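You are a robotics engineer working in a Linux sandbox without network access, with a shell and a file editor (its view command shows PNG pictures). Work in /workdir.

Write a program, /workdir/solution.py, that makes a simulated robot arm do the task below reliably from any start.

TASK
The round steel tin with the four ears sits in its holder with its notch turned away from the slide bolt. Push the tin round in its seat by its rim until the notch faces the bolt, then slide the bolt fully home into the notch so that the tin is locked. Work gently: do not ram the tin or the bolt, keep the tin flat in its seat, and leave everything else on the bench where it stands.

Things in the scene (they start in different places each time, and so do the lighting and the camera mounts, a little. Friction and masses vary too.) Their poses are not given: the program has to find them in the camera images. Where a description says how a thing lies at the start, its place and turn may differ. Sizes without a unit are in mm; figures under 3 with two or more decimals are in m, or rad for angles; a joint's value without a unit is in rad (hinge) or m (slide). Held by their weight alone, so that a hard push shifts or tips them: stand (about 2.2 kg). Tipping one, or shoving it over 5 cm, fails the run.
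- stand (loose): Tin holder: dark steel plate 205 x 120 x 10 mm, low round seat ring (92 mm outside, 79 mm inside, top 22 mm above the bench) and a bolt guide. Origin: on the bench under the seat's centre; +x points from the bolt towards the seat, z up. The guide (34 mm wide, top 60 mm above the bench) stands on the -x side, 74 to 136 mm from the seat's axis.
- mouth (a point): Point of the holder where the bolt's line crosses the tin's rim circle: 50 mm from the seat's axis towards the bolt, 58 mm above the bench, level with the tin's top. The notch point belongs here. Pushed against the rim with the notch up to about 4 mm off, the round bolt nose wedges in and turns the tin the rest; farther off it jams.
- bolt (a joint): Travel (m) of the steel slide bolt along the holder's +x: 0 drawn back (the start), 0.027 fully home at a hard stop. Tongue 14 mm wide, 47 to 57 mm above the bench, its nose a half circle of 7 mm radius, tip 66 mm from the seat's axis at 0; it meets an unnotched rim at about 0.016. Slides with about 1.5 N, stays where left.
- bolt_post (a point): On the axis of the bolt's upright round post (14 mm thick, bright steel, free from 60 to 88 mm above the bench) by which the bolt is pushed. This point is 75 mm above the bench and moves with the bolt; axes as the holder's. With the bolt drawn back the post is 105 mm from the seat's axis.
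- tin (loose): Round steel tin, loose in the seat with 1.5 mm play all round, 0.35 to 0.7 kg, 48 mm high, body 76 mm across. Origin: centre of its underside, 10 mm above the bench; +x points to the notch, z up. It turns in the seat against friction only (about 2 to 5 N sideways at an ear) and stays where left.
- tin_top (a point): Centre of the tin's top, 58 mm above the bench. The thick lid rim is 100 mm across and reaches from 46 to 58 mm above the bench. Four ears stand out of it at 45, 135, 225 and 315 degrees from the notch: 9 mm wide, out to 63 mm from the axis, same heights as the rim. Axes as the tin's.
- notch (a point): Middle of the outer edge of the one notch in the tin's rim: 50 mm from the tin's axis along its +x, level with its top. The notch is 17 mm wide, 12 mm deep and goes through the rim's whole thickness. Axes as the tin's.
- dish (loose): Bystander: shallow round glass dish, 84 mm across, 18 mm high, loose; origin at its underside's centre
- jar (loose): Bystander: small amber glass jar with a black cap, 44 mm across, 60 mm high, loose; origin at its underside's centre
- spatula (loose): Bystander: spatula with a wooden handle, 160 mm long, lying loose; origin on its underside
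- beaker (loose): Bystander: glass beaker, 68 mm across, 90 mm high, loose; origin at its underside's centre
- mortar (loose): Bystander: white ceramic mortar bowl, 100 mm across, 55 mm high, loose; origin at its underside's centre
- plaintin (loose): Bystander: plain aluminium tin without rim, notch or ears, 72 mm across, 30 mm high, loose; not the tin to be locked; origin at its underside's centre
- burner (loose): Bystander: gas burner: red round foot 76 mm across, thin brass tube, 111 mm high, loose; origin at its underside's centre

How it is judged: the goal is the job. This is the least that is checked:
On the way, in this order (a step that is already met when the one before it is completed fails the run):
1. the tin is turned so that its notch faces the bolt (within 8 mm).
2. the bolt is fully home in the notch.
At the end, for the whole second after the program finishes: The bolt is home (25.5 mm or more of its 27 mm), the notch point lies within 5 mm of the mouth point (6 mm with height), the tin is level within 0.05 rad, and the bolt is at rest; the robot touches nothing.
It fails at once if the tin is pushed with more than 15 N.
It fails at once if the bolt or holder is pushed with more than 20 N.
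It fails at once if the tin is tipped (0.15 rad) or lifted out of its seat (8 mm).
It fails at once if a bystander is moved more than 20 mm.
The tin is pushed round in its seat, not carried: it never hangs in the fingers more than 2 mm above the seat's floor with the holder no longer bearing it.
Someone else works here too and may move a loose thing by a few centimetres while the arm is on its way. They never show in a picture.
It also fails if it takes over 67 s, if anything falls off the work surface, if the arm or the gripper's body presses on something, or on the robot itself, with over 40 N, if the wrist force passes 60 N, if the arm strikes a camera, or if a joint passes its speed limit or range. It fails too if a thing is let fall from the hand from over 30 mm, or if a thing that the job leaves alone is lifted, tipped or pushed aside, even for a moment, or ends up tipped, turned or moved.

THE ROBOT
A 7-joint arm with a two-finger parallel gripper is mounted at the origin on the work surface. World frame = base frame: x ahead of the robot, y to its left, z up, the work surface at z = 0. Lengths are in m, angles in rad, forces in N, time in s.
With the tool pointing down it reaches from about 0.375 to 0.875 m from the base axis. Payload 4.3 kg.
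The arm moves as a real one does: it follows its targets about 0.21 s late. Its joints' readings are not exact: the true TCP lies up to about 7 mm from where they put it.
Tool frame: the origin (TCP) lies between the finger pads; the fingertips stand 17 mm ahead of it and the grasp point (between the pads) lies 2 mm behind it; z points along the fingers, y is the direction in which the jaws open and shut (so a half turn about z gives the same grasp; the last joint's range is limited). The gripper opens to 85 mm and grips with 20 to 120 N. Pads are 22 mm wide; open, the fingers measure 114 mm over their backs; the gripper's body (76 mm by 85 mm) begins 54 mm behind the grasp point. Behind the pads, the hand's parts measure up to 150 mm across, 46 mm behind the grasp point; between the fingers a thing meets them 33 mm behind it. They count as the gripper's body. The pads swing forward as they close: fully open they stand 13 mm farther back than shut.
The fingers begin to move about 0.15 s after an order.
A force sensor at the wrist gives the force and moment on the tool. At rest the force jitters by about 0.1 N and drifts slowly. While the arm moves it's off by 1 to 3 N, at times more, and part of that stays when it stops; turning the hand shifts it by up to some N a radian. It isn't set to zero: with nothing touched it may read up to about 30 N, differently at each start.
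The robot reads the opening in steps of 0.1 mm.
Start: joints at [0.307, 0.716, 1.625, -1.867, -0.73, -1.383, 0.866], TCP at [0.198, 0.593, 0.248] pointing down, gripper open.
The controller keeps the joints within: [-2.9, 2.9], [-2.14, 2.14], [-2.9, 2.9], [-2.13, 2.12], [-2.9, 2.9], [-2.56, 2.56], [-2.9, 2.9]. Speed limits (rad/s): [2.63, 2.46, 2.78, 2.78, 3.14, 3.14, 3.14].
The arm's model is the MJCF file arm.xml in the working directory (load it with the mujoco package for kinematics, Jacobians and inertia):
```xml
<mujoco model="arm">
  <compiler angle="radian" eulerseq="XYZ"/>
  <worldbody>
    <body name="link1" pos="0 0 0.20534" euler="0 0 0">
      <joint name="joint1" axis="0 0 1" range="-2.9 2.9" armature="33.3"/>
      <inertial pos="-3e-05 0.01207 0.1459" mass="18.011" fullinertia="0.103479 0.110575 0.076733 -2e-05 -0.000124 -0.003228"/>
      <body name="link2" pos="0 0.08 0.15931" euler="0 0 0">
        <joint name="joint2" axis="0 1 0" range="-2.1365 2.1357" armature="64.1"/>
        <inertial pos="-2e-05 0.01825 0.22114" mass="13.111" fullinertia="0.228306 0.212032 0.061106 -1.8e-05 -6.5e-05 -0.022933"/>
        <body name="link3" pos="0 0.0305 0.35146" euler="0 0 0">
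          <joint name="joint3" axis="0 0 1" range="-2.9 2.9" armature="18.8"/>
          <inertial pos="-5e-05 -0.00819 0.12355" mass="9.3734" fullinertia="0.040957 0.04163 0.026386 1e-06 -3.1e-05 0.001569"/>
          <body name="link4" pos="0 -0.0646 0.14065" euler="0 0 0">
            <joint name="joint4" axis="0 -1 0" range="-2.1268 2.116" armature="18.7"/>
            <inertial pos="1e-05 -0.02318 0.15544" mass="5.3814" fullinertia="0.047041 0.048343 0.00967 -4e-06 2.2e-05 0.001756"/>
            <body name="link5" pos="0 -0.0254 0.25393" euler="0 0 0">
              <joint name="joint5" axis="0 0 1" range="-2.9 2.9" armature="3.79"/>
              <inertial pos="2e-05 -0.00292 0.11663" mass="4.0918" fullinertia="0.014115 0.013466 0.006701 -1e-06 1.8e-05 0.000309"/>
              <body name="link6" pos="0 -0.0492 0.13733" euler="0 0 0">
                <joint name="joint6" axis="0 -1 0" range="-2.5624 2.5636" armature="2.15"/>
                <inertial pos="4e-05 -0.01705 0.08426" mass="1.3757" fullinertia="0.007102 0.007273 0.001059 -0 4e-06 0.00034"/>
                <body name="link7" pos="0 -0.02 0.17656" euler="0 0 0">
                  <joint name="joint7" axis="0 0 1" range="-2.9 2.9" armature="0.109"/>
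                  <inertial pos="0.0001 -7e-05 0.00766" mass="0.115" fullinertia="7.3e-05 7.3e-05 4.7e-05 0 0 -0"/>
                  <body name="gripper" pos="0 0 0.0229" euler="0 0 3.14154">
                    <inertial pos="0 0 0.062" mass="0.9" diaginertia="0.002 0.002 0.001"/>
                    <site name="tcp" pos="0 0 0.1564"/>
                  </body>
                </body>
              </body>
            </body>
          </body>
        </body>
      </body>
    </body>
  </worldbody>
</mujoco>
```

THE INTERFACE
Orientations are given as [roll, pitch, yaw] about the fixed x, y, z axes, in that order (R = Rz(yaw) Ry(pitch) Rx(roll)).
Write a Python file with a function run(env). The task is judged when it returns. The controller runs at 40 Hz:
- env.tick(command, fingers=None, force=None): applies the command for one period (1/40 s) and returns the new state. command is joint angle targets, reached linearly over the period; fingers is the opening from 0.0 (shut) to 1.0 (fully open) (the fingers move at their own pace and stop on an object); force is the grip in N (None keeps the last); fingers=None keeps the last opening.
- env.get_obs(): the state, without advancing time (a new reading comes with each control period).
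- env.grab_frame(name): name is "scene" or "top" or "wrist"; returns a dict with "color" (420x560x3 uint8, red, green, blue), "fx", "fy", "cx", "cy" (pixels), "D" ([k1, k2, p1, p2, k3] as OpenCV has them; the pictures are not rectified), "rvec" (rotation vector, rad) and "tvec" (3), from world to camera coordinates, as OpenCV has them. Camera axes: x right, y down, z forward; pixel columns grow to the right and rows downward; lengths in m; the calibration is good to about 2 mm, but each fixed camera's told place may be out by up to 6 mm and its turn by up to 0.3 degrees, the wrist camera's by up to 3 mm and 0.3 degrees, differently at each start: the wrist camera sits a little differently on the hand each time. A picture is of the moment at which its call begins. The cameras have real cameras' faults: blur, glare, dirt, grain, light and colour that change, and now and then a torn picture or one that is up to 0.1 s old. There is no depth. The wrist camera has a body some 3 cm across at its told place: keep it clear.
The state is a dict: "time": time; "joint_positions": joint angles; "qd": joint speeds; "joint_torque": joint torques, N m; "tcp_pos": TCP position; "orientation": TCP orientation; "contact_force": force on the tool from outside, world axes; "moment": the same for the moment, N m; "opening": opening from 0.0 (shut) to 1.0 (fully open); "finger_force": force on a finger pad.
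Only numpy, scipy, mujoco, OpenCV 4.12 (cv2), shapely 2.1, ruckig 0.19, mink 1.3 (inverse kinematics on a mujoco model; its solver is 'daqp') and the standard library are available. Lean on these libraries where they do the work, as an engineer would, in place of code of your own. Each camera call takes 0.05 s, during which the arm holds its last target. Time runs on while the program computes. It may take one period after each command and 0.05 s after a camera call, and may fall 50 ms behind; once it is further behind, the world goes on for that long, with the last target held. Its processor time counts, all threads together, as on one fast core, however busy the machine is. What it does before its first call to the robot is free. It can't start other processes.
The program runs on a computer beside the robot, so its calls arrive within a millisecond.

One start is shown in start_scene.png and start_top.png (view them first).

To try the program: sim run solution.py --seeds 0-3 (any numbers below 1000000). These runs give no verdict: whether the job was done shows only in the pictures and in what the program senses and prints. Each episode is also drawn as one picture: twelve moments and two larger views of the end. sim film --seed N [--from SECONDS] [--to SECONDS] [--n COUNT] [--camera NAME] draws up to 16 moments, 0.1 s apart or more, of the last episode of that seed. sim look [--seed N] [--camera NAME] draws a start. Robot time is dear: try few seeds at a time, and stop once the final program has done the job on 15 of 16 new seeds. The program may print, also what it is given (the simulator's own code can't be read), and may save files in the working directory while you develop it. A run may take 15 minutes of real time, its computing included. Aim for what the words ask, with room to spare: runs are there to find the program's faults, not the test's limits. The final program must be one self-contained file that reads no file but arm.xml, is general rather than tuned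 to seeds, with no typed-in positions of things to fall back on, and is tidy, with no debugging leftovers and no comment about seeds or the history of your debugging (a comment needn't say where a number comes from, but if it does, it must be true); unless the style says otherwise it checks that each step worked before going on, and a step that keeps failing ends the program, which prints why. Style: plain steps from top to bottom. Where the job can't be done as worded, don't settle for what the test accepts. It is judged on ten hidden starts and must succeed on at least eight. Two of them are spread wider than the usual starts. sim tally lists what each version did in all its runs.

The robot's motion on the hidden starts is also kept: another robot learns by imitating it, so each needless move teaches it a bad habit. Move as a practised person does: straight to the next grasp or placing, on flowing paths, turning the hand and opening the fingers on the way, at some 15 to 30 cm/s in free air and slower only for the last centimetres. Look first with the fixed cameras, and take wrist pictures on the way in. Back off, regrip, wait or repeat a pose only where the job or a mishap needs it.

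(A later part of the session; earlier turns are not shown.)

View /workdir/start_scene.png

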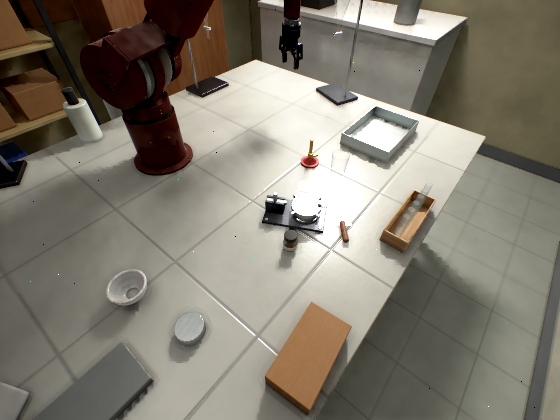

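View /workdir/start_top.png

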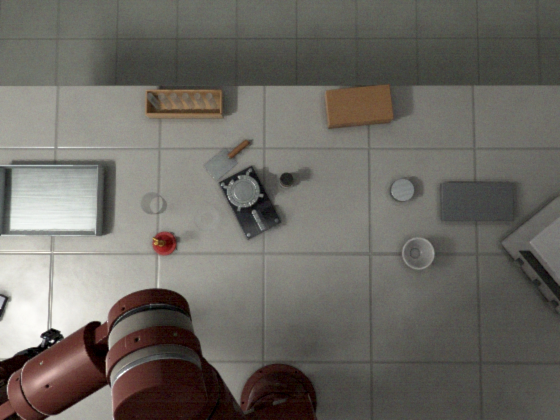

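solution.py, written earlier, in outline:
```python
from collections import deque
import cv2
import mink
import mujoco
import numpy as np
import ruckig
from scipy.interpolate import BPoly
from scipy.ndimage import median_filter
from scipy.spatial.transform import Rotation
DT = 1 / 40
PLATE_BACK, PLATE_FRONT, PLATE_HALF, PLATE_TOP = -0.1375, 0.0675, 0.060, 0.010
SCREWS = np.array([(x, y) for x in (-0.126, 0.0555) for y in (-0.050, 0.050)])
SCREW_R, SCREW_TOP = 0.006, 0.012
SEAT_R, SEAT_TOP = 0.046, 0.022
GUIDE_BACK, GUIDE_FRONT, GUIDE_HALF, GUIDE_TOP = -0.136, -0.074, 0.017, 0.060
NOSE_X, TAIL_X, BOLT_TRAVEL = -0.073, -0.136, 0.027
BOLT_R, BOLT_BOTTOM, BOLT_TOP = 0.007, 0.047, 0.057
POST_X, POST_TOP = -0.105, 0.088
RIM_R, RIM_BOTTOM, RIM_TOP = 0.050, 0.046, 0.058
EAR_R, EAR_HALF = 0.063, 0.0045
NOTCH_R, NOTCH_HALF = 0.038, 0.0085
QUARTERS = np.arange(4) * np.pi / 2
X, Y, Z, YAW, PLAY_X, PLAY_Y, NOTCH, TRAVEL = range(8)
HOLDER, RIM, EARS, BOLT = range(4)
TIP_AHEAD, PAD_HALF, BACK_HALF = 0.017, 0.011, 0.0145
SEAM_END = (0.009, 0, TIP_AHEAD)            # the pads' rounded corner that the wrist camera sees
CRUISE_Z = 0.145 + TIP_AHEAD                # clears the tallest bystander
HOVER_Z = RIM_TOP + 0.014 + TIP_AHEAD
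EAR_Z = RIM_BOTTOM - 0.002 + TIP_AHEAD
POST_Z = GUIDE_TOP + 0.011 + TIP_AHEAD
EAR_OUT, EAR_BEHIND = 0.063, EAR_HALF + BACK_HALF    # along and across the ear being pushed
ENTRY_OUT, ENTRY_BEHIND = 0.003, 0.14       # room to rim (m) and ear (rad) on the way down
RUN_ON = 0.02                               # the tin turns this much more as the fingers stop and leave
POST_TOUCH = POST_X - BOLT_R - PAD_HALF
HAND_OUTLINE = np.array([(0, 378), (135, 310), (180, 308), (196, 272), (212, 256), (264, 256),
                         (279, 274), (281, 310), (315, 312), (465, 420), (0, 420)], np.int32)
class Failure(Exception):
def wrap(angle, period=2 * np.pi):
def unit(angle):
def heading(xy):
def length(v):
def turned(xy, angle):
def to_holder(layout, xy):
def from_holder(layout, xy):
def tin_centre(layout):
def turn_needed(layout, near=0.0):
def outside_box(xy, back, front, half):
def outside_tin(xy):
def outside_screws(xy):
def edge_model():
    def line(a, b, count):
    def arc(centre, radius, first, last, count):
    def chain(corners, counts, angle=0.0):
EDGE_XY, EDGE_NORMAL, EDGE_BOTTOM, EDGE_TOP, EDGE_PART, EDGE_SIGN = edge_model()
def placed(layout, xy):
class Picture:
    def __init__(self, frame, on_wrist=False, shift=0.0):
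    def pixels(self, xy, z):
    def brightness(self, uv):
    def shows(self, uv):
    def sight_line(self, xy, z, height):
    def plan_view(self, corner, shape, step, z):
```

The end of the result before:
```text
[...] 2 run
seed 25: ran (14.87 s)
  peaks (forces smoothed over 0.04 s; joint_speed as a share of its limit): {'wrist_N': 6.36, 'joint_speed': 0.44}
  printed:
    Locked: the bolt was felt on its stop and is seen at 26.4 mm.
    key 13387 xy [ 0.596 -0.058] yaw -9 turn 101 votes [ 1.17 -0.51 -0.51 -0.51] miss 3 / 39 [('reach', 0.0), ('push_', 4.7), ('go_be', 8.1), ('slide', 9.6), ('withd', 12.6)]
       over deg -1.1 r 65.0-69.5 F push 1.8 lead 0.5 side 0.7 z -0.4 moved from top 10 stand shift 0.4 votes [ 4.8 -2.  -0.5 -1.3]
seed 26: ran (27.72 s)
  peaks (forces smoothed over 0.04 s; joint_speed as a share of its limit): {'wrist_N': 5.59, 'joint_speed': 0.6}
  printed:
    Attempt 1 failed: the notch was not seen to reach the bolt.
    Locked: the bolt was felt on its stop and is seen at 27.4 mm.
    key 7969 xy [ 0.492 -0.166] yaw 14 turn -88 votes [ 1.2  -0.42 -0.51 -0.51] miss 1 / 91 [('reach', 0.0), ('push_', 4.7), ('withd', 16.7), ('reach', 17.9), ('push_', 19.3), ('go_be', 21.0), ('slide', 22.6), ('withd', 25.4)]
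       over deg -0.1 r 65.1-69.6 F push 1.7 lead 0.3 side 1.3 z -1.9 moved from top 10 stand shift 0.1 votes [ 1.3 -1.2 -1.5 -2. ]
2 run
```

```bash
cd /workdir; python show.py 7969 | sed -n '1,32p;56,80p'; cp m.png ma.png; python show.py 20496 "[5,8,10,11,12,13,14,16,27,36,37,-1]"
```

View /workdir/m0.png

View /workdir/m.png

```text
top [ 492.3 -165.9    0.    14.3    0.4    0.8  283.5    0. ] shift [899.8   0.8  -2.9   0. ]
2.77 reach 0 q0.04 [ 500.8 -173.7    1.2   13.1    0.1    0.   281.4    0. ] turn -88.3 cpu 20 tcp [ 37.5 225.4] r 228.5 [ 1.2 -0.4 -0.5 -0.5]
2.98 reach 1 q0.86 [ 501.9 -176.    -1.9   14.8    0.2    0.4  283.1   -0.6] turn -88.0 cpu 24 tcp [ 44.6 172.3] r 177.6 [ 1.2 -0.4 -0.5 -0.5]
3.17 reach 1 q0.93 [ 501.1 -175.4   -2.1   14.9    0.3    0.5  283.7   -0.4] turn -88.4 cpu 4 tcp [ 45.3 120.8] r 128.5 [ 1.3 -0.4 -0.5 -0.6]
3.38 reach 1 q0.95 [ 500.2 -175.3   -2.5   14.8    0.4    0.5  283.7   -0.6] turn -88.4 cpu 8 tcp [55.1 65.3] r 84.9 [ 1.3 -0.4 -0.5 -0.8]
3.58 reach 1 q0.97 [ 499.6 -175.3   -2.4   14.6    0.3    0.9  283.5   -0.6] turn -88.0 cpu 8 tcp [66.  15.1] r 67.0 [ 1.3 -0.6 -0.5 -1. ]
3.77 reach 1 q0.87 [ 499.  -175.    -2.3   14.5    0.6    0.7  283.6   -0.5] turn -88.5 cpu 8 tcp [ 67.2 -16.6] r 68.6 [ 1.3 -0.8 -0.7 -1.2]
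3.98 reach 1 q0.91 [ 498.6 -174.8   -1.9   14.4    0.9    0.9  283.7    0.2] turn -88.6 cpu 8 tcp [ 67.9 -26.1] r 72.0 [ 1.3 -0.9 -0.9 -1.3]
4.17 reach 1 q0.93 [ 498.4 -174.5   -2.    14.3    0.9    0.9  283.6    0.5] turn -88.5 cpu 4 tcp [ 65.5 -24.9] r 69.3 [ 1.3 -1.1 -1.  -1.5]
4.38 reach 1 q0.90 [ 498.1 -174.3   -1.9   14.4    1.     0.8  284.     0.1] turn -89.0 cpu 8 tcp [ 65.3 -24.6] r 68.9 [ 1.3 -1.2 -1.2 -1.7]
4.58 reach 1 q0.93 [ 498.  -174.3   -1.9   14.2    1.     0.8  284.1    0.2] turn -89.2 cpu 7 tcp [ 65.3 -24.8] r 68.9 [ 1.3 -1.2 -1.4 -1.8]
4.83 push_ 1 q0.78 [ 498.  -174.2   -1.9   14.1    1.     0.8  284.2    0.2] turn -89.4 cpu 8 tcp [ 65.8 -25.1] r 69.5 
5.08 push_ 1 q0.92 [ 498.  -174.1   -2.    14.1    1.     0.9  284.1    0.5] turn -89.3 cpu 8 tcp [ 63.8 -24.1] r 67.3 
5.33 push_ 1 q0.89 [ 497.8 -174.3   -1.6   14.3    1.2    1.   284.2    0.1] turn -89.1 cpu 4 tcp [ 60.  -27.7] r 65.1 
5.58 push_ 1 q0.83 [ 497.8 -174.5   -1.8   14.2    1.2    1.1  283.6   -0.3] turn -88.4 cpu 7 tcp [ 57.3 -32.4] r 65.1 
5.83 push_ 1 q0.78 [ 498.  -174.5   -1.5   14.3    0.3   -0.1  278.    -0.3] turn -83.9 cpu 8 tcp [ 52.7 -39.2] r 65.4 
6.08 push_ 1 q0.98 [ 498.3 -174.6   -2.    14.5    0.4   -0.4  266.    -0.3] turn -72.0 cpu 8 tcp [ 43.9 -50.2] r 66.2 
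6.33 push_ 1 q0.89 [ 498.2 -174.2   -1.8   14.4   -0.9    0.1  253.1   -0.3] turn -58.3 cpu 8 tcp [ 30.9 -57.8] r 66.2 
6.58 push_ 1 q0.89 [ 498.1 -174.3   -2.    14.6   -0.7    0.   239.6   -0.3] turn -44.8 cpu 7 tcp [ 16.3 -63.8] r 66.1 
6.83 push_ 1 q0.78 [ 498.1 -174.5   -1.9   14.6   -0.6    0.2  226.6   -3.6] turn -31.6 cpu 11 tcp [  1.7 -65.8] r 66.2 
7.08 push_ 1 q0.84 [ 497.8 -174.    -1.8   15.    -0.7    0.4  214.    -2.9] turn -18.3 cpu 8 tcp [-13.1 -64.2] r 66.0 
7.33 push_ 1 q0.75 [ 497.6 -173.7   -1.2   15.    -0.4   -0.2  207.9   -0.9] turn -13.0 cpu 8 tcp [-22.4 -66.1] r 69.6 
7.58 push_ 1 q0.78 [ 497.4 -173.6   -1.3   15.    -0.4    0.1  205.2    0.2] turn -9.9 cpu 8 tcp [-25.4 -64.5] r 69.4 
7.83 push_ 1 q0.79 [ 497.4 -173.3   -1.2   14.8   -0.2    0.4  203.5   -1.9] turn -8.1 cpu 11 tcp [-26.  -62.8] r 68.4 
8.07 push_ 1 q0.82 [ 497.4 -173.3   -1.2   14.8   -0.2    0.5  203.1   -4.4] turn -7.7 cpu 7 tcp [-26.4 -62.6] r 68.4 
8.32 push_ 1 q0.77 [ 497.3 -173.2   -1.2   14.8   -0.2    0.5  202.9   -6.1] turn -7.6 cpu 8 tcp [-26.6 -62.6] r 68.4 
8.57 push_ 1 q0.82 [ 497.4 -173.1   -1.2   14.7   -0.2    0.4  202.9   -7.3] turn -7.7 cpu 11 tcp [-26.2 -62.3] r 67.9 
8.82 push_ 1 q0.82 [ 497.4 -173.2   -1.2   14.8   -0.1    0.5  202.9   -8.9] turn -7.5 cpu 8 tcp [-26.1 -62. ] r 67.7 
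9.07 push_ 1 q0.76 [ 497.4 -173.2   -1.2   14.7   -0.2    0.5  202.9   -9.8] turn -7.5 cpu 8 tcp [-26. -62.] r 67.7 
9.32 push_ 1 q0.79 [ 497.3 -173.2   -1.1   14.8   -0.1    0.4  202.8  -13.3] turn -7.6 cpu 7 tcp [-26. -62.] r 67.7 
9.57 push_ 1 q0.82 [ 497.4 -173.4   -1.1   14.9   -0.2    0.6  202.8  -17.2] turn -7.2 cpu 4 tcp [-26.1 -61.7] r 67.6 
9.82 push_ 1 q0.76 [ 497.3 -173.2   -1.2   14.8   -0.1    0.5  202.6  -20.3] turn -7.2 cpu 8 tcp [-26.3 -61.8] r 67.6 
15.82 push_ 1 q0.76 [ 497.5 -173.    -1.2   14.6   -0.2    0.4  202.4  -20.4] turn -7.3 cpu 8 tcp [-24.8 -62.6] r 67.7 
16.07 push_ 1 q0.77 [ 497.5 -173.2   -1.2   14.7   -0.2    0.5  202.4  -20.3] turn -7.0 cpu 8 tcp [-24.8 -62.4] r 67.7 
16.32 push_ 1 q0.79 [ 497.5 -173.1   -1.2   14.6   -0.2    0.4  202.4  -20.2] turn -7.1 cpu 7 tcp [-24.8 -62.5] r 67.7 
16.57 push_ 1 q0.76 [ 497.4 -173.3   -1.1   14.6   -0.2    0.6  202.3  -19.6] turn -6.9 cpu 22 tcp [-24.7 -62.3] r 67.7 
17.27 withd 1 q0.79 [ 497.3 -173.6   -1.3   14.9   -0.3    0.5  201.   -19.6] turn -5.5 cpu 10 tcp [-39.7 -73.2] r 83.6 
17.43 withd 1 q0.87 [ 497.4 -173.7   -2.    15.1   -0.6    0.6  201.1  -13.3] turn -5.1 cpu 8 tcp [-45.5 -77.7] r 90.4 
17.57 withd 1 q0.88 [ 497.7 -174.    -2.3   15.    -0.8    0.6  201.1   -8.4] turn -5.2 cpu 4 tcp [-46.9 -75.6] r 89.4 
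17.73 withd 1 q0.88 [ 497.8 -174.3   -2.4   14.9   -0.9    0.8  201.     0.3] turn -5.0 cpu 7 tcp [-51.1 -73.6] r 90.0 
17.88 withd 1 q0.88 [ 497.9 -174.4   -2.3   14.9   -0.8    0.7  201.     0.5] turn -5.0 cpu 8 tcp [-49.8 -75. ] r 90.5 
18.07 reach 1 q0.91 [ 497.8 -174.6   -2.3   14.9   -0.8    0.8  201.     0.7] turn -5.0 cpu 8 tcp [-48.2 -75.5] r 90.1 [ 1.3 -1.2 -1.5 -2. ]
18.27 reach 1 q0.89 [ 498.  -174.7   -2.2   14.9   -0.8    0.9  201.     1. ] turn -4.9 cpu 8 tcp [-43.8 -71.5] r 84.4 [ 1.7 -1.4 -1.7 -2. ]
18.48 reach 1 q0.89 [ 498.2 -175.    -2.1   14.7   -0.9    1.2  200.9    0.2] turn -4.6 cpu 8 tcp [-28.  -64.6] r 71.5 [ 2.1 -1.5 -1.9 -2. ]
18.68 reach 1 q0.93 [ 498.2 -175.2   -2.    14.7   -0.9    1.4  200.9   -0.2] turn -4.3 cpu 12 tcp [-20.4 -63.3] r 67.9 [ 2.5 -1.7 -2.  -2. ]
18.88 reach 1 q0.90 [ 497.9 -175.5   -1.8   14.7   -0.8    1.4  200.9    1.8] turn -4.4 cpu 8 tcp [-21.6 -62.1] r 67.1 [ 2.9 -1.7 -2.2 -2. ]
19.07 reach 1 q0.80 [ 497.6 -175.6   -1.1   15.1   -0.4    1.2  201.    -0.9] turn -4.5 cpu 8 tcp [-21.7 -62.3] r 67.1 [ 3.3 -1.7 -2.4 -2. ]
19.27 reach 1 q0.76 [ 497.3 -175.7   -0.7   14.9   -0.3    1.   200.9   -0.2] turn -4.8 cpu 8 tcp [-19.2 -62.7] r 66.6 [ 3.7 -1.7 -2.6 -2. ]
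19.52 push_ 1 q0.74 [ 497.4 -175.5   -0.7   14.8   -0.3    0.7  201.    -0.2] turn -5.3 cpu 20 tcp [-18.5 -63.2] r 66.6 
19.77 push_ 1 q0.74 [ 497.4 -175.5   -0.6   14.8   -0.3    0.6  201.    -3. ] turn -5.4 cpu 20 tcp [-16.9 -64.6] r 67.3 
20.02 push_ 1 q0.77 [ 497.3 -175.4   -0.6   14.7   -0.3    0.5  200.9   -2.2] turn -5.5 cpu 7 tcp [-22.4 -61.4] r 65.9 
20.27 push_ 1 q0.78 [ 497.4 -175.3   -0.5   14.8   -0.4    0.5  200.9   -1.2] turn -5.5 cpu 8 tcp [-25.2 -59.9] r 65.4 
20.52 push_ 1 q0.75 [ 497.2 -175.2   -0.5   14.8   -0.3    0.5  199.9   -1.4] turn -4.5 cpu 8 tcp [-27.2 -58.6] r 65.1 
20.77 push_ 1 q0.81 [ 497.2 -175.3   -0.5   14.8   -0.2    0.8  198.9   -1.6] turn -3.2 cpu 8 tcp [-28.1 -57.9] r 65.1 
21.02 push_ 1 q0.77 [ 497.2 -175.2   -0.6   14.9   -0.1    0.7  197.7   -1.4] turn -2.0 cpu 8 tcp [-29.5 -57.5] r 65.3 
21.90 go_be 1 q0.80 [ 497.2 -176.1   -1.4   15.    -0.9    1.   196.5    1.9] turn -0.1 cpu 7 tcp [-51.3 -65.8] r 84.0 
22.10 go_be 1 q0.74 [ 497.3 -175.5   -1.5   14.9   -1.2    0.7  196.3    1.6] turn -0.2 cpu 23 tcp [-86.4 -54. ] r 101.6 
top [595.3  -1.8   0.  -29.9   0.2   0.3 -19.3   0. ] shift [919.8   2.2  -1.5   0. ]
2.50 reach 0 q0.08 [594.1 -16.8  -1.5 -30.3   0.2  -0.1 -20.    5.7] turn 169.8 cpu 20 tcp [-178.8   77.2] r 194.9 [ 1.2 -0.4 -0.5 -0.5]
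2.70 reach 1 q0.72 [592.4 -17.   -0.6 -30.2   0.4   0.3 -19.8   8.6] turn 170.1 cpu 20 tcp [-128.6   50.6] r 138.2 [ 1.2 -0.4 -0.5 -0.5]
2.90 reach 0 q0.44 [591.6 -16.9  -0.8 -30.1   0.4   0.2 -19.7  12.1] turn 170.0 cpu 20 tcp [-80.8  26.2] r 85.1 [ 1.2 -0.6 -0.7 -0.7]
3.10 reach 1 q0.76 [590.9 -16.9  -0.4 -30.1   0.2   0.7 -19.5  13.6] turn 170.3 cpu 8 tcp [-30.6  -0.3] r 30.5 [ 1.2 -0.6 -0.7 -0.7]
3.30 reach 1 q0.90 [590.5 -17.   -0.2 -30.1  -0.1   0.9 -19.3  13.6] turn 170.1 cpu 8 tcp [ 12.5 -28.5] r 32.0 [ 1.2 -0.6 -0.7 -0.9]
3.50 reach 1 q0.91 [590.3 -16.9  -0.3 -30.1   0.2   0.8 -19.7  13.6] turn 170.5 cpu 8 tcp [ 32.1 -51.3] r 61.3 [ 1.2 -0.6 -0.9 -1. ]
3.70 reach 1 q0.87 [590.5 -16.7  -0.1 -30.1  -0.1   0.6 -19.7  19.8] turn 170.3 cpu 8 tcp [ 36.  -55.1] r 66.5 [ 1.6 -0.8 -1.  -1.2]
3.90 reach 1 q0.91 [591.1 -16.7  -0.3 -30.   -0.6   0.8 -19.6  18.4] turn 170.0 cpu 4 tcp [ 35.3 -55.2] r 66.4 [ 2.  -0.8 -1.2 -1.3]
4.10 reach 1 q0.97 [591.3 -16.6  -0.4 -30.1  -0.8   1.  -19.4  19.1] turn 169.9 cpu 4 tcp [ 33.8 -58.2] r 68.3 [ 2.  -0.8 -1.4 -1.5]
4.30 reach 1 q0.98 [590.3 -15.7  -0.3 -29.8   0.    0.1 -19.4  20.3] turn 169.7 cpu 8 tcp [ 35.8 -59. ] r 69.2 [ 2.  -0.9 -1.5 -1.7]
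4.50 reach 1 q0.95 [590.4 -15.6  -0.1 -29.8   0.1   0.2 -19.3  19.9] turn 169.7 cpu 8 tcp [ 36.7 -57.9] r 68.7 [ 2.  -1.1 -1.7 -1.8]
4.75 push_ 1 q1.00 [590.5 -15.4  -0.2 -29.7   0.1   0.1 -19.3  19.6] turn 169.7 cpu 4 tcp [ 35.5 -59.4] r 69.3 
5.00 push_ 1 q1.00 [590.5 -15.3  -0.2 -29.7   0.    0.  -19.3  19.2] turn 169.7 cpu 8 tcp [ 35.3 -59.5] r 69.2 
5.25 push_ 1 q0.94 [590.5 -15.4  -0.2 -29.7   0.    0.  -19.3  19.5] turn 169.7 cpu 8 tcp [ 40.8 -54.2] r 67.9 
5.50 push_ 1 q0.89 [590.6 -15.3  -0.1 -29.6   0.6   1.1 -14.3  18.6] turn 166.2 cpu 10 tcp [ 44.4 -48.1] r 66.3 
5.75 push_ 1 q1.00 [590.6 -15.5   0.3 -29.5   0.8   1.3  -3.6  21.3] turn 155.9 cpu 8 tcp [ 50.4 -40.3] r 65.5 
6.00 push_ 1 q0.92 [590.7 -15.7   0.3 -29.6   0.9   1.3   8.7  26.8] turn 143.4 cpu 7 tcp [ 58.3 -28.3] r 65.3 
6.25 push_ 1 q0.86 [591.  -16.   -0.3 -29.8   1.5   1.   17.2  28. ] turn 134.9 cpu 4 tcp [ 63.9 -16.3] r 65.6 
6.50 push_ 1 q0.74 [591.3 -16.3  -0.3 -29.9   1.5   0.9  33.2  27.5] turn 118.7 cpu 20 tcp [64.4  1.7] r 63.6 
6.75 push_ 1 q0.63 [591.2 -16.5   0.3 -29.7   1.6   1.   46.6  30.7] turn 105.6 cpu 24 tcp [63.2 16.3] r 64.0 
7.00 push_ 1 q0.56 [592.1 -17.    0.6 -29.5   0.1   1.7  58.1  26.8] turn 94.3 cpu 24 tcp [58.7 29.6] r 65.7 
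7.25 push_ 1 q0.63 [591.  -16.4   0.4 -29.6   0.8   1.1  33.4  28.6] turn 118.5 cpu 24 tcp [53.  42.8] r 67.2 
7.50 push_ 1 q0.86 [590.7 -16.8   1.1 -29.7   0.7   1.5  83.3  27.6] turn 68.9 cpu 6 tcp [43.  55.7] r 69.1 
7.75 push_ 1 q0.83 [590.9 -17.3   0.  -30.1  -1.5   0.9  95.9  25.5] turn 54.1 cpu 7 tcp [28.1 61.2] r 68.0 
8.00 push_ 1 q0.89 [590.8 -17.4   0.2 -30.1  -1.2   0.9 107.6  27. ] turn 42.5 cpu 8 tcp [14.8 66.1] r 67.9 
8.25 push_ 1 q0.90 [590.9 -17.8   0.3 -30.1  -1.4   0.8 120.7  27. ] turn 29.2 cpu 8 tcp [-0.5 67.8] r 67.8 
8.50 push_ 1 q0.92 [591.1 -18.5   0.7 -30.4  -1.4   0.9 133.8  20. ] turn 15.9 cpu 7 tcp [-16.1  66. ] r 67.5 
8.75 push_ 1 q0.87 [591.1 -18.    0.6 -30.3  -1.3   0.5 142.1  20.5] turn 7.4 cpu 8 tcp [-25.   62.8] r 67.3 
9.00 push_ 1 q0.88 [591.3 -17.9   0.7 -30.3  -1.4   0.1 144.9  20.5] turn 4.1 cpu 8 tcp [-27.8  61.1] r 67.2 
9.25 push_ 1 q0.94 [591.2 -18.    0.7 -30.3  -1.3  -0.3 146.9  20.5] turn 1.7 cpu 8 tcp [-29.8  59. ] r 66.6 
10.12 go_be 1 q0.71 [591.8 -18.9   0.3 -30.3  -1.6   0.5 149.1  20.5] turn 0.2 cpu 24 tcp [-55.   68.7] r 87.3 
10.32 go_be 1 q0.77 [592.4 -19.1   0.4 -30.3  -2.    0.9 148.3  20.5] turn 1.1 cpu 8 tcp [-89.2  56.2] r 103.7 
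10.53 go_be 1 q0.83 [592.3 -18.7  -0.3 -30.3  -1.8   0.6 148.2  25. ] turn 1.1 cpu 4 tcp [-119.7   34.9] r 123.0 
10.72 go_be 1 q0.89 [592.3 -18.5  -0.4 -30.3  -1.7   0.2 147.9  23.4] turn 0.9 cpu 7 tcp [-135.5   13.7] r 134.7 
10.93 slide 1 q0.89 [592.2 -18.5  -0.6 -30.3  -1.7   0.  147.9  23.9] turn 0.8 cpu 8 tcp [-134.8    5.5] r 133.4 
11.12 slide 1 q0.91 [592.2 -18.5  -0.6 -30.3  -1.8   0.1 148.   24.4] turn 0.7 cpu 4 tcp [-131.3    2.3] r 129.7 
11.32 slide 1 q0.93 [592.2 -18.4  -0.4 -30.3  -1.8   0.1 147.8  24.4] turn 0.9 cpu 8 tcp [-129.    -2.9] r 127.4 
11.53 slide 1 q0.87 [592.  -18.3  -1.  -30.3  -1.9   0.3 148.4  25.9] turn 0.6 cpu 4 tcp [-121.7   -0.8] r 119.8 
11.72 slide 1 q0.87 [592.  -18.4  -1.  -30.3  -2.    0.4 148.4  26. ] turn 0.6 cpu 4 tcp [-116.3    0.8] r 114.4 
11.93 slide 1 q0.87 [591.9 -18.4  -1.  -30.3  -2.    0.4 148.4  27.7] turn 0.6 cpu 8 tcp [-110.8    0.7] r 108.9 
12.12 slide 1 q0.87 [591.9 -18.5  -0.8 -30.3  -2.    0.5 148.4  32.5] turn 0.6 cpu 7 tcp [-105.5    0.6] r 103.5 
13.82 withd 1 q0.93 [592.  -18.5  -1.1 -30.3  -2.2   0.3 148.3  24.9] turn 0.4 cpu 8 tcp [-113.2    1. ] r 111.2 
13.97 withd 1 q0.93 [592.1 -18.5  -1.1 -30.3  -2.    0.3 148.4  25.3] turn 0.4 cpu 8 tcp [-119.4   -0.2] r 117.5 
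14.12 withd 1 q0.93 [592.3 -18.8  -0.9 -30.3  -1.9   0.2 148.1  25.2] turn 0.7 cpu 6 tcp [-121.2   -0.6] r 119.4
```

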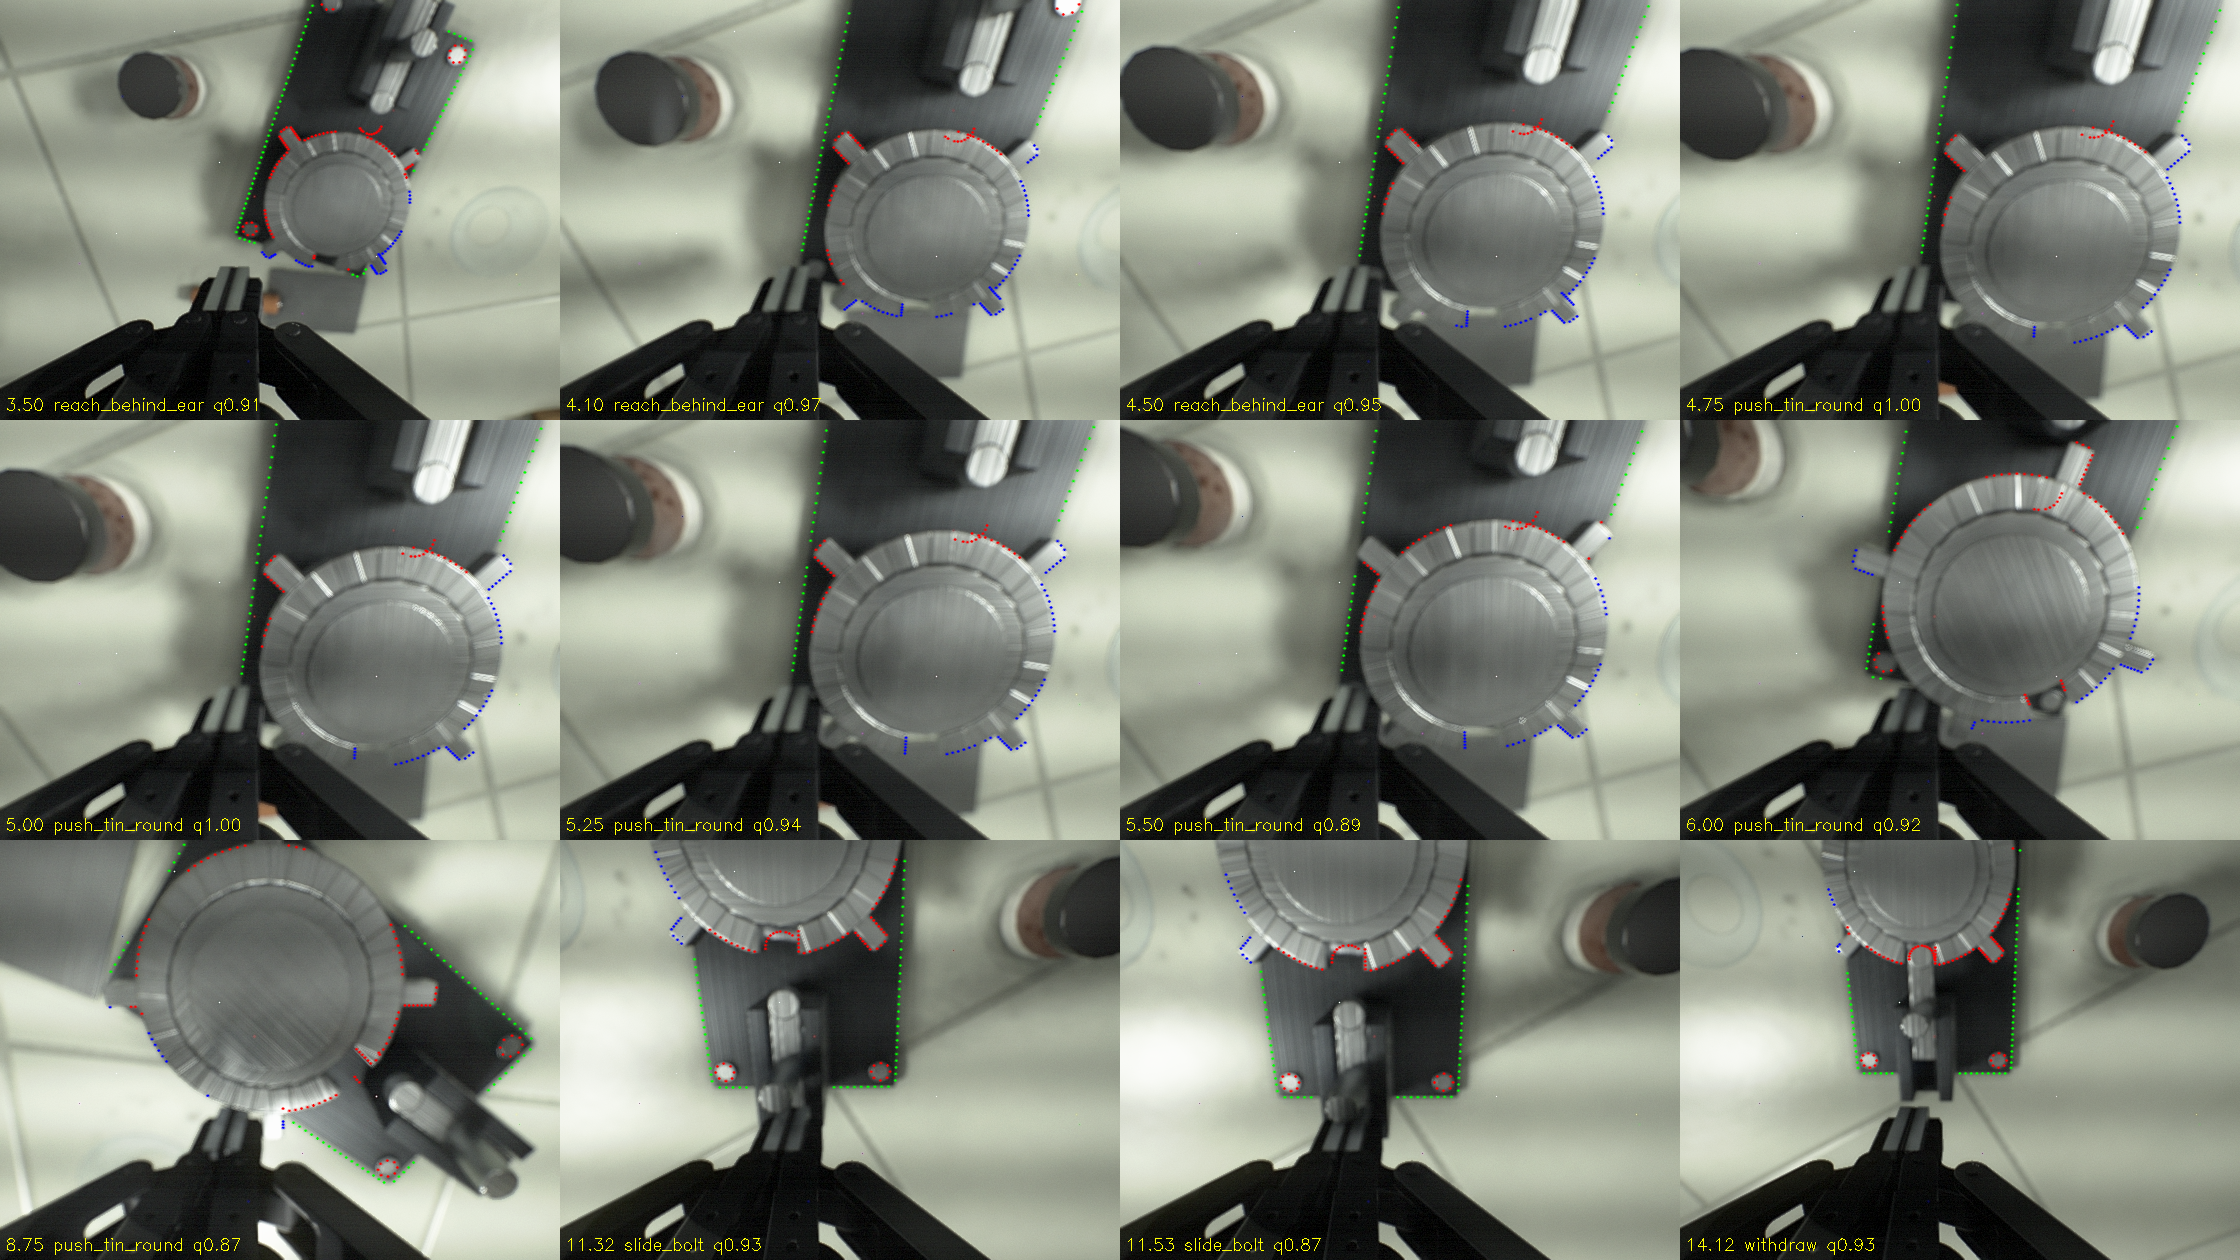

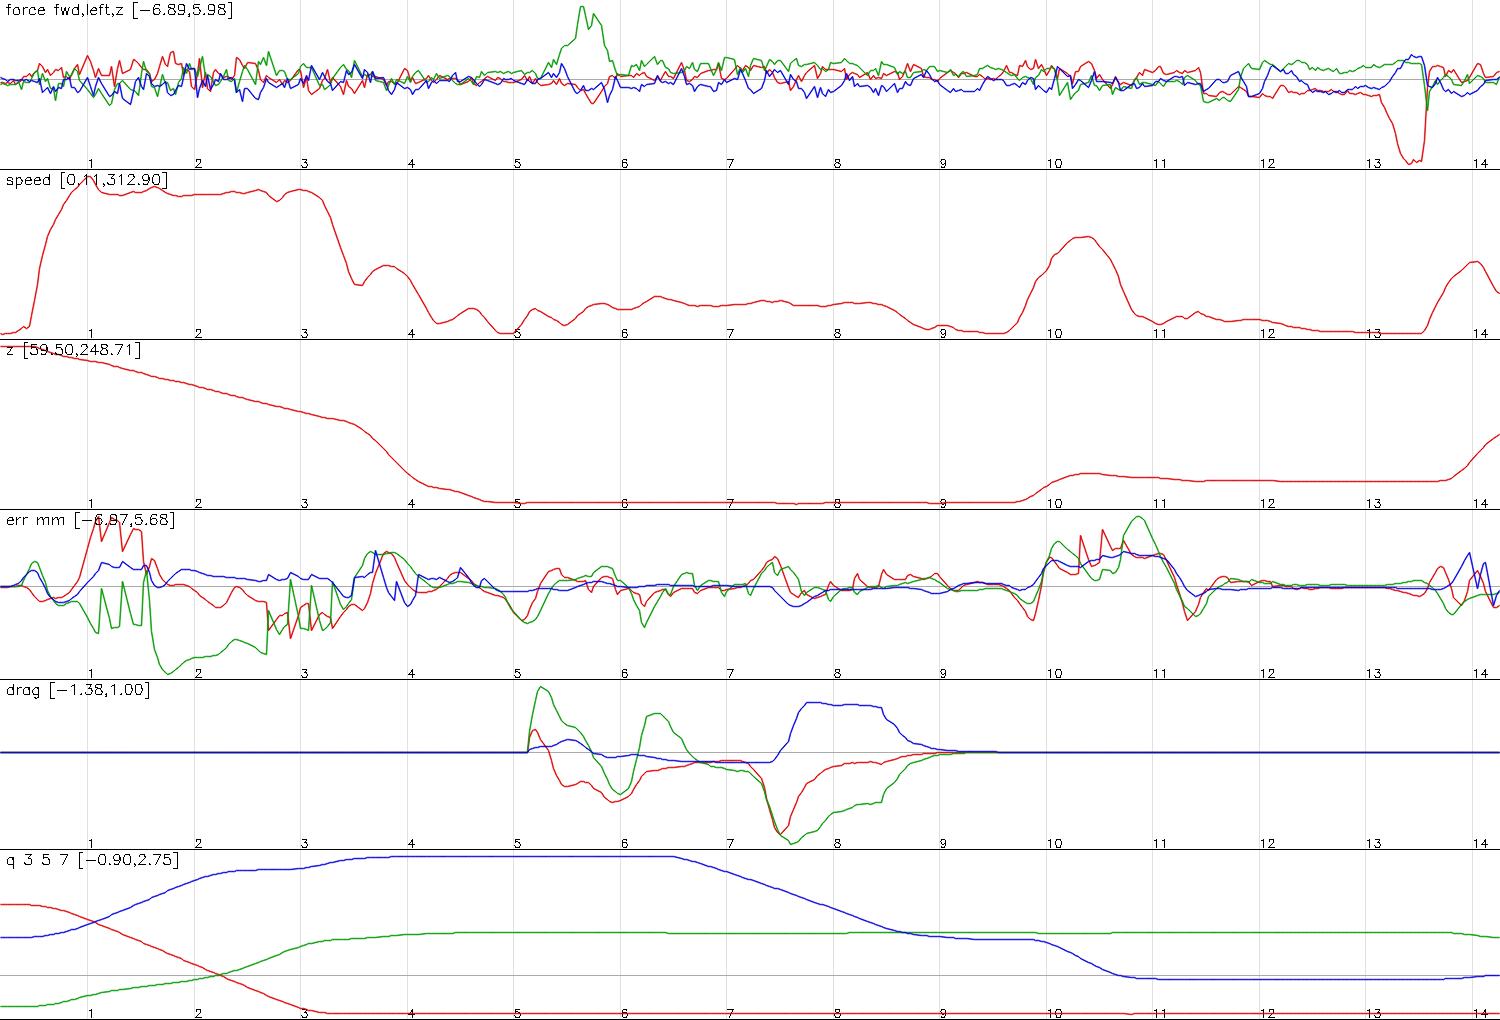

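```bash
cd /workdir; cat > t6.py <<'E'
import pickle
from solution import *
np.set_printoptions(precision=3,suppress=True,linewidth=190)
D=pickle.load(open('data/r_7969.pkl','rb'))
for p,d,o in D['ticks'][::3]:
    if 6.8<o['time']<9.2 or 16.3<o['time']<17.2 or 22<o['time']<23.6:print(round(o['time'],2),p[:3]*1e3,p[3:],(o['tcp_pos']-p[:3])*1e3,o['orientation'],o['joint_positions'],o['contact_force'].round(1))
E
python t6.py
```

```text
6.9 [ 498.772 -240.13    60.024] [1.296 0.863] [13.122  1.341 -0.05 ] [ 3.141 -0.001  1.474] [-0.991  0.677  0.863 -2.088 -0.785 -0.738 -1.089] [ 6.  -2.1 -5. ]
6.97 [ 494.436 -240.002   60.024] [1.232 0.863] [12.751  0.538 -0.059] [ 3.141 -0.001  1.409] [-0.997  0.672  0.863 -2.1   -0.786 -0.73  -1.024] [ 5.2 -2.6 -4.7]
7.05 [ 490.66  -239.703   60.024] [1.175 0.863] [12.134  0.099  0.031] [ 3.142 -0.001  1.344] [-1.002  0.667  0.863 -2.111 -0.787 -0.723 -0.958] [ 6.  -3.8 -4.9]
7.17 [ 486.082 -239.052   60.024] [1.105 0.863] [12.725 -0.765  1.049] [ 3.138 -0.001  1.247] [-1.003  0.657  0.857 -2.123 -0.785 -0.71  -0.864] [ 5.9 -2.  -4.5]
7.25 [ 484.322 -238.623   60.024] [1.078 0.863] [11.428 -3.163  1.496] [ 3.138 -0.001  1.192] [-1.001  0.652  0.845 -2.125 -0.777 -0.703 -0.821] [ 5.3 -2.5 -5.2]
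7.33 [ 483.123 -238.353   60.024] [1.059 0.863] [ 9.936 -5.013  1.78 ] [ 3.139 -0.001  1.144] [-0.996  0.647  0.832 -2.126 -0.767 -0.697 -0.785] [ 5.3 -3.2 -5.2]
7.45 [ 482.776 -238.23    60.024] [1.054 0.863] [ 8.028 -5.741  2.127] [3.14  0.    1.092] [-0.987  0.642  0.816 -2.126 -0.757 -0.69  -0.745] [ 5.1 -3.  -4.8]
7.53 [ 482.457 -237.967   60.024] [1.051 0.863] [ 7.531 -5.215  2.094] [ 3.141 -0.     1.075] [-0.983  0.641  0.811 -2.126 -0.752 -0.687 -0.732] [ 5.5 -3.4 -4.4]
7.65 [ 481.72  -237.677   60.024] [1.04  0.863] [ 7.458 -3.868  1.77 ] [-3.14  -0.001  1.059] [-0.977  0.639  0.805 -2.127 -0.746 -0.685 -0.719] [ 5.4 -3.1 -4.9]
7.72 [ 481.335 -237.512   60.024] [1.035 0.863] [ 7.505 -3.462  1.623] [-3.14  -0.001  1.053] [-0.975  0.639  0.802 -2.127 -0.743 -0.684 -0.714] [ 5.3 -2.9 -4.7]
7.8 [ 481.222 -237.426   60.024] [1.034 0.863] [ 7.219 -3.31   1.589] [-3.139 -0.001  1.046] [-0.972  0.638  0.799 -2.127 -0.741 -0.683 -0.709] [ 5.3 -2.9 -4.8]
7.92 [ 481.204 -237.41    60.024] [1.034 0.863] [ 6.707 -3.236  1.724] [-3.139 -0.     1.038] [-0.97   0.637  0.796 -2.127 -0.738 -0.681 -0.704] [ 5.8 -2.7 -5.3]
8.0 [ 481.106 -237.339   60.024] [1.034 0.863] [ 6.712 -3.294  1.838] [-3.139 -0.     1.036] [-0.969  0.636  0.795 -2.127 -0.738 -0.681 -0.703] [ 5.8 -2.9 -5.8]
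8.07 [ 481.091 -237.336   60.024] [1.034 0.863] [ 6.736 -3.21   1.896] [-3.139 -0.     1.035] [-0.969  0.636  0.794 -2.127 -0.737 -0.681 -0.702] [ 5.8 -3.1 -5.4]
8.2 [ 481.2   -237.294   60.024] [1.035 0.863] [ 6.535 -3.156  1.856] [-3.139 -0.     1.034] [-0.968  0.636  0.794 -2.127 -0.737 -0.68  -0.702] [ 5.6 -3.1 -5.4]
8.28 [ 481.388 -237.048   60.024] [1.036 0.863] [ 6.249 -3.444  1.823] [-3.139 -0.     1.034] [-0.968  0.636  0.793 -2.127 -0.736 -0.68  -0.702] [ 5.5 -3.1 -5.2]
8.4 [ 481.399 -236.772   60.024] [1.036 0.863] [ 6.269 -3.645  1.815] [-3.139 -0.     1.034] [-0.968  0.636  0.793 -2.127 -0.736 -0.68  -0.702] [ 5.4 -3.4 -5.2]
8.47 [ 481.485 -236.763   60.024] [1.037 0.863] [ 6.273 -3.469  1.815] [-3.139 -0.     1.034] [-0.968  0.636  0.793 -2.127 -0.736 -0.68  -0.702] [ 5.2 -3.3 -5. ]
8.55 [ 481.493 -236.718   60.024] [1.037 0.863] [ 6.353 -3.325  1.814] [-3.139 -0.     1.035] [-0.967  0.636  0.793 -2.127 -0.736 -0.68  -0.702] [ 5.6 -3.3 -5.1]
8.68 [ 481.485 -236.699   60.024] [1.037 0.863] [ 6.44  -3.188  1.813] [-3.139 -0.     1.035] [-0.967  0.636  0.793 -2.127 -0.736 -0.68  -0.702] [ 5.4 -3.4 -5.1]
8.75 [ 481.467 -236.654   60.024] [1.037 0.863] [ 6.471 -3.21   1.817] [-3.139 -0.     1.035] [-0.967  0.636  0.793 -2.127 -0.736 -0.68  -0.702] [ 5.4 -3.4 -5.1]
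8.82 [ 481.467 -236.654   60.024] [1.037 0.863] [ 6.48  -3.193  1.819] [-3.139 -0.     1.036] [-0.967  0.636  0.793 -2.127 -0.736 -0.68  -0.702] [ 5.4 -3.6 -5.2]
8.95 [ 481.516 -236.663   60.024] [1.037 0.863] [ 6.461 -3.124  1.816] [-3.139 -0.     1.036] [-0.967  0.636  0.793 -2.127 -0.736 -0.68  -0.702] [ 5.3 -3.4 -5.2]
9.03 [ 481.55  -236.671   60.024] [1.038 0.863] [ 6.436 -3.092  1.814] [-3.139 -0.     1.037] [-0.967  0.636  0.793 -2.127 -0.736 -0.68  -0.703] [ 5.3 -3.4 -5.1]
9.15 [ 481.549 -236.669   60.024] [1.038 0.863] [ 6.438 -3.096  1.813] [-3.139 -0.     1.037] [-0.967  0.636  0.793 -2.127 -0.736 -0.68  -0.703] [ 5.3 -3.4 -5. ]
16.32 [ 483.189 -236.913   60.024] [1.062 0.863] [ 6.11  -2.945  1.692] [-3.139 -0.     1.063] [-0.972  0.639  0.802 -2.126 -0.743 -0.684 -0.722] [ 5.2 -2.8 -5.4]
16.45 [ 483.247 -236.931   60.024] [1.063 0.863] [ 6.056 -2.922  1.692] [-3.139 -0.     1.063] [-0.972  0.639  0.802 -2.126 -0.743 -0.684 -0.722] [ 5.2 -2.7 -5.4]
16.52 [ 483.274 -236.937   60.024] [1.064 0.863] [ 6.019 -2.921  1.691] [-3.139 -0.     1.063] [-0.972  0.639  0.802 -2.126 -0.743 -0.684 -0.722] [ 5.2 -2.8 -5.4]
16.65 [ 483.277 -236.936   60.024] [1.064 0.863] [ 6.024 -2.917  1.694] [-3.139 -0.     1.063] [-0.972  0.639  0.802 -2.126 -0.743 -0.684 -0.722] [ 5.2 -2.7 -5.3]
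16.73 [ 483.364 -236.95    60.024] [1.065 0.863] [ 5.939 -2.909  1.696] [-3.139 -0.     1.063] [-0.972  0.639  0.802 -2.126 -0.743 -0.684 -0.722] [ 5.1 -2.7 -5.5]
16.8 [ 483.027 -237.288   60.024] [1.065 0.863] [ 6.276 -2.573  1.695] [-3.139 -0.     1.063] [-0.972  0.639  0.802 -2.126 -0.743 -0.684 -0.722] [ 5.1 -2.7 -5.5]
16.88 [ 480.782 -239.561   60.024] [1.065 0.863] [ 8.522 -0.295  1.693] [-3.139 -0.     1.063] [-0.972  0.639  0.802 -2.126 -0.743 -0.684 -0.722] [ 5.2 -2.8 -5.4]
16.95 [ 476.81  -243.742   60.305] [1.065 0.863] [12.261  3.644  1.358] [-3.139  0.     1.066] [-0.972  0.639  0.801 -2.126 -0.743 -0.684 -0.726] [ 5.  -2.7 -4.9]
17.02 [ 473.078 -248.242   62.264] [1.065 0.863] [14.724  7.121 -0.909] [-3.138  0.001  1.07 ] [-0.972  0.639  0.798 -2.126 -0.742 -0.684 -0.733] [ 5.9 -2.4 -3.9]
17.1 [ 471.401 -252.741   66.951] [1.065 0.863] [13.168  9.297 -5.968] [-3.134  0.001  1.071] [-0.974  0.638  0.793 -2.126 -0.736 -0.684 -0.745] [ 5.6 -1.8 -5.3]
17.18 [ 471.251 -256.742   74.451] [1.065 0.863] [  9.743   9.314 -12.504] [-3.133  0.001  1.068] [-0.981  0.634  0.789 -2.126 -0.727 -0.683 -0.76 ] [ 5.5 -2.6 -4.8]
22.07 [ 392.061 -239.046   91.964] [0.414 0.001] [ 40.278 -11.628   2.178] [ 3.137 -0.002  0.642] [-0.428  0.592  0.001 -1.95  -0.001 -0.595 -1.069] [ 4.9 -2.6 -4.9]
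22.2 [ 375.304 -228.216   89.915] [0.318 0.001] [ 34.257 -17.375   4.935] [ 3.137 -0.003  0.498] [-0.439  0.563  0.001 -2.011 -0.001 -0.562 -0.935] [ 4.8 -1.6 -4.8]
22.27 [ 369.212 -221.244   88.52 ] [0.283 0.001] [ 27.547 -19.44    5.746] [ 3.138 -0.003  0.427] [-0.441  0.549  0.001 -2.047 -0.001 -0.541 -0.866] [ 4.1 -3.  -3.9]
22.4 [ 366.527 -212.557   86.826] [0.262 0.001] [ 12.894 -18.713   5.626] [ 3.14  -0.003  0.334] [-0.435  0.531 -0.004 -2.097  0.007 -0.511 -0.779] [ 5.1 -2.7 -4.6]
22.48 [ 367.446 -210.482   86.501] [0.26  0.001] [  5.46  -15.174   4.901] [-3.141 -0.002  0.297] [-0.421  0.528 -0.017 -2.112  0.022 -0.5   -0.752] [ 4.1 -2.6 -4.2]
22.6 [ 368.504 -209.814   86.461] [0.26  0.001] [ 2.957 -9.835  4.501] [ 3.139 -0.004  0.266] [-0.391  0.529 -0.039 -2.119  0.042 -0.489 -0.728] [ 4.8 -2.6 -4.8]
22.68 [ 368.678 -209.562   86.337] [0.26  0.001] [ 4.418 -7.109  3.971] [ 3.137 -0.004  0.264] [-0.379  0.531 -0.043 -2.12   0.045 -0.486 -0.72 ] [ 4.8 -2.5 -5.1]
22.8 [ 370.857 -208.576   85.943] [0.258 0.001] [ 1.843 -4.593  2.343] [ 3.14  -0.001  0.262] [-0.372  0.534 -0.043 -2.123  0.046 -0.483 -0.712] [ 5.  -3.  -4.7]
22.88 [ 372.842 -207.953   85.923] [0.258 0.001] [-1.31  -4.48   1.423] [3.141 0.    0.257] [-0.372  0.536 -0.043 -2.125  0.046 -0.482 -0.707] [ 4.4 -3.1 -5. ]
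23.0 [ 376.24  -206.829   85.939] [0.258 0.001] [-3.777 -3.23   0.485] [-3.14 -0.    0.25] [-0.372  0.536 -0.038 -2.126  0.045 -0.481 -0.694] [ 5.5 -2.9 -4.8]
23.07 [ 378.293 -206.263   85.992] [0.258 0.001] [-3.776 -2.209  0.058] [-3.139 -0.     0.253] [-0.372  0.536 -0.031 -2.126  0.038 -0.481 -0.685] [ 5.1 -3.1 -4.9]
23.2 [ 381.691 -205.379   85.992] [0.258 0.001] [-3.534 -0.666 -0.489] [-3.14   0.001  0.26 ] [-0.372  0.536 -0.019 -2.126  0.023 -0.481 -0.668] [ 5.2 -2.2 -4.8]
23.27 [ 383.761 -204.864   85.992] [0.258 0.001] [-3.851 -0.086 -0.792] [-3.14   0.001  0.261] [-0.373  0.536 -0.013 -2.126  0.016 -0.481 -0.659] [ 3.7 -4.3 -4.1]
23.4 [ 387.162 -203.958   85.992] [0.258 0.001] [-5.171 -0.359 -1.184] [-3.14   0.001  0.26 ] [-0.376  0.536 -0.004 -2.126  0.005 -0.481 -0.644] [ 4.  -3.8 -3.5]
23.48 [ 389.264 -203.396   85.992] [0.258 0.001] [-6.458 -0.445 -1.325] [-3.14   0.001  0.259] [-0.376  0.536 -0.001 -2.126  0.002 -0.481 -0.638] [ 4.  -4.2 -4.2]
```

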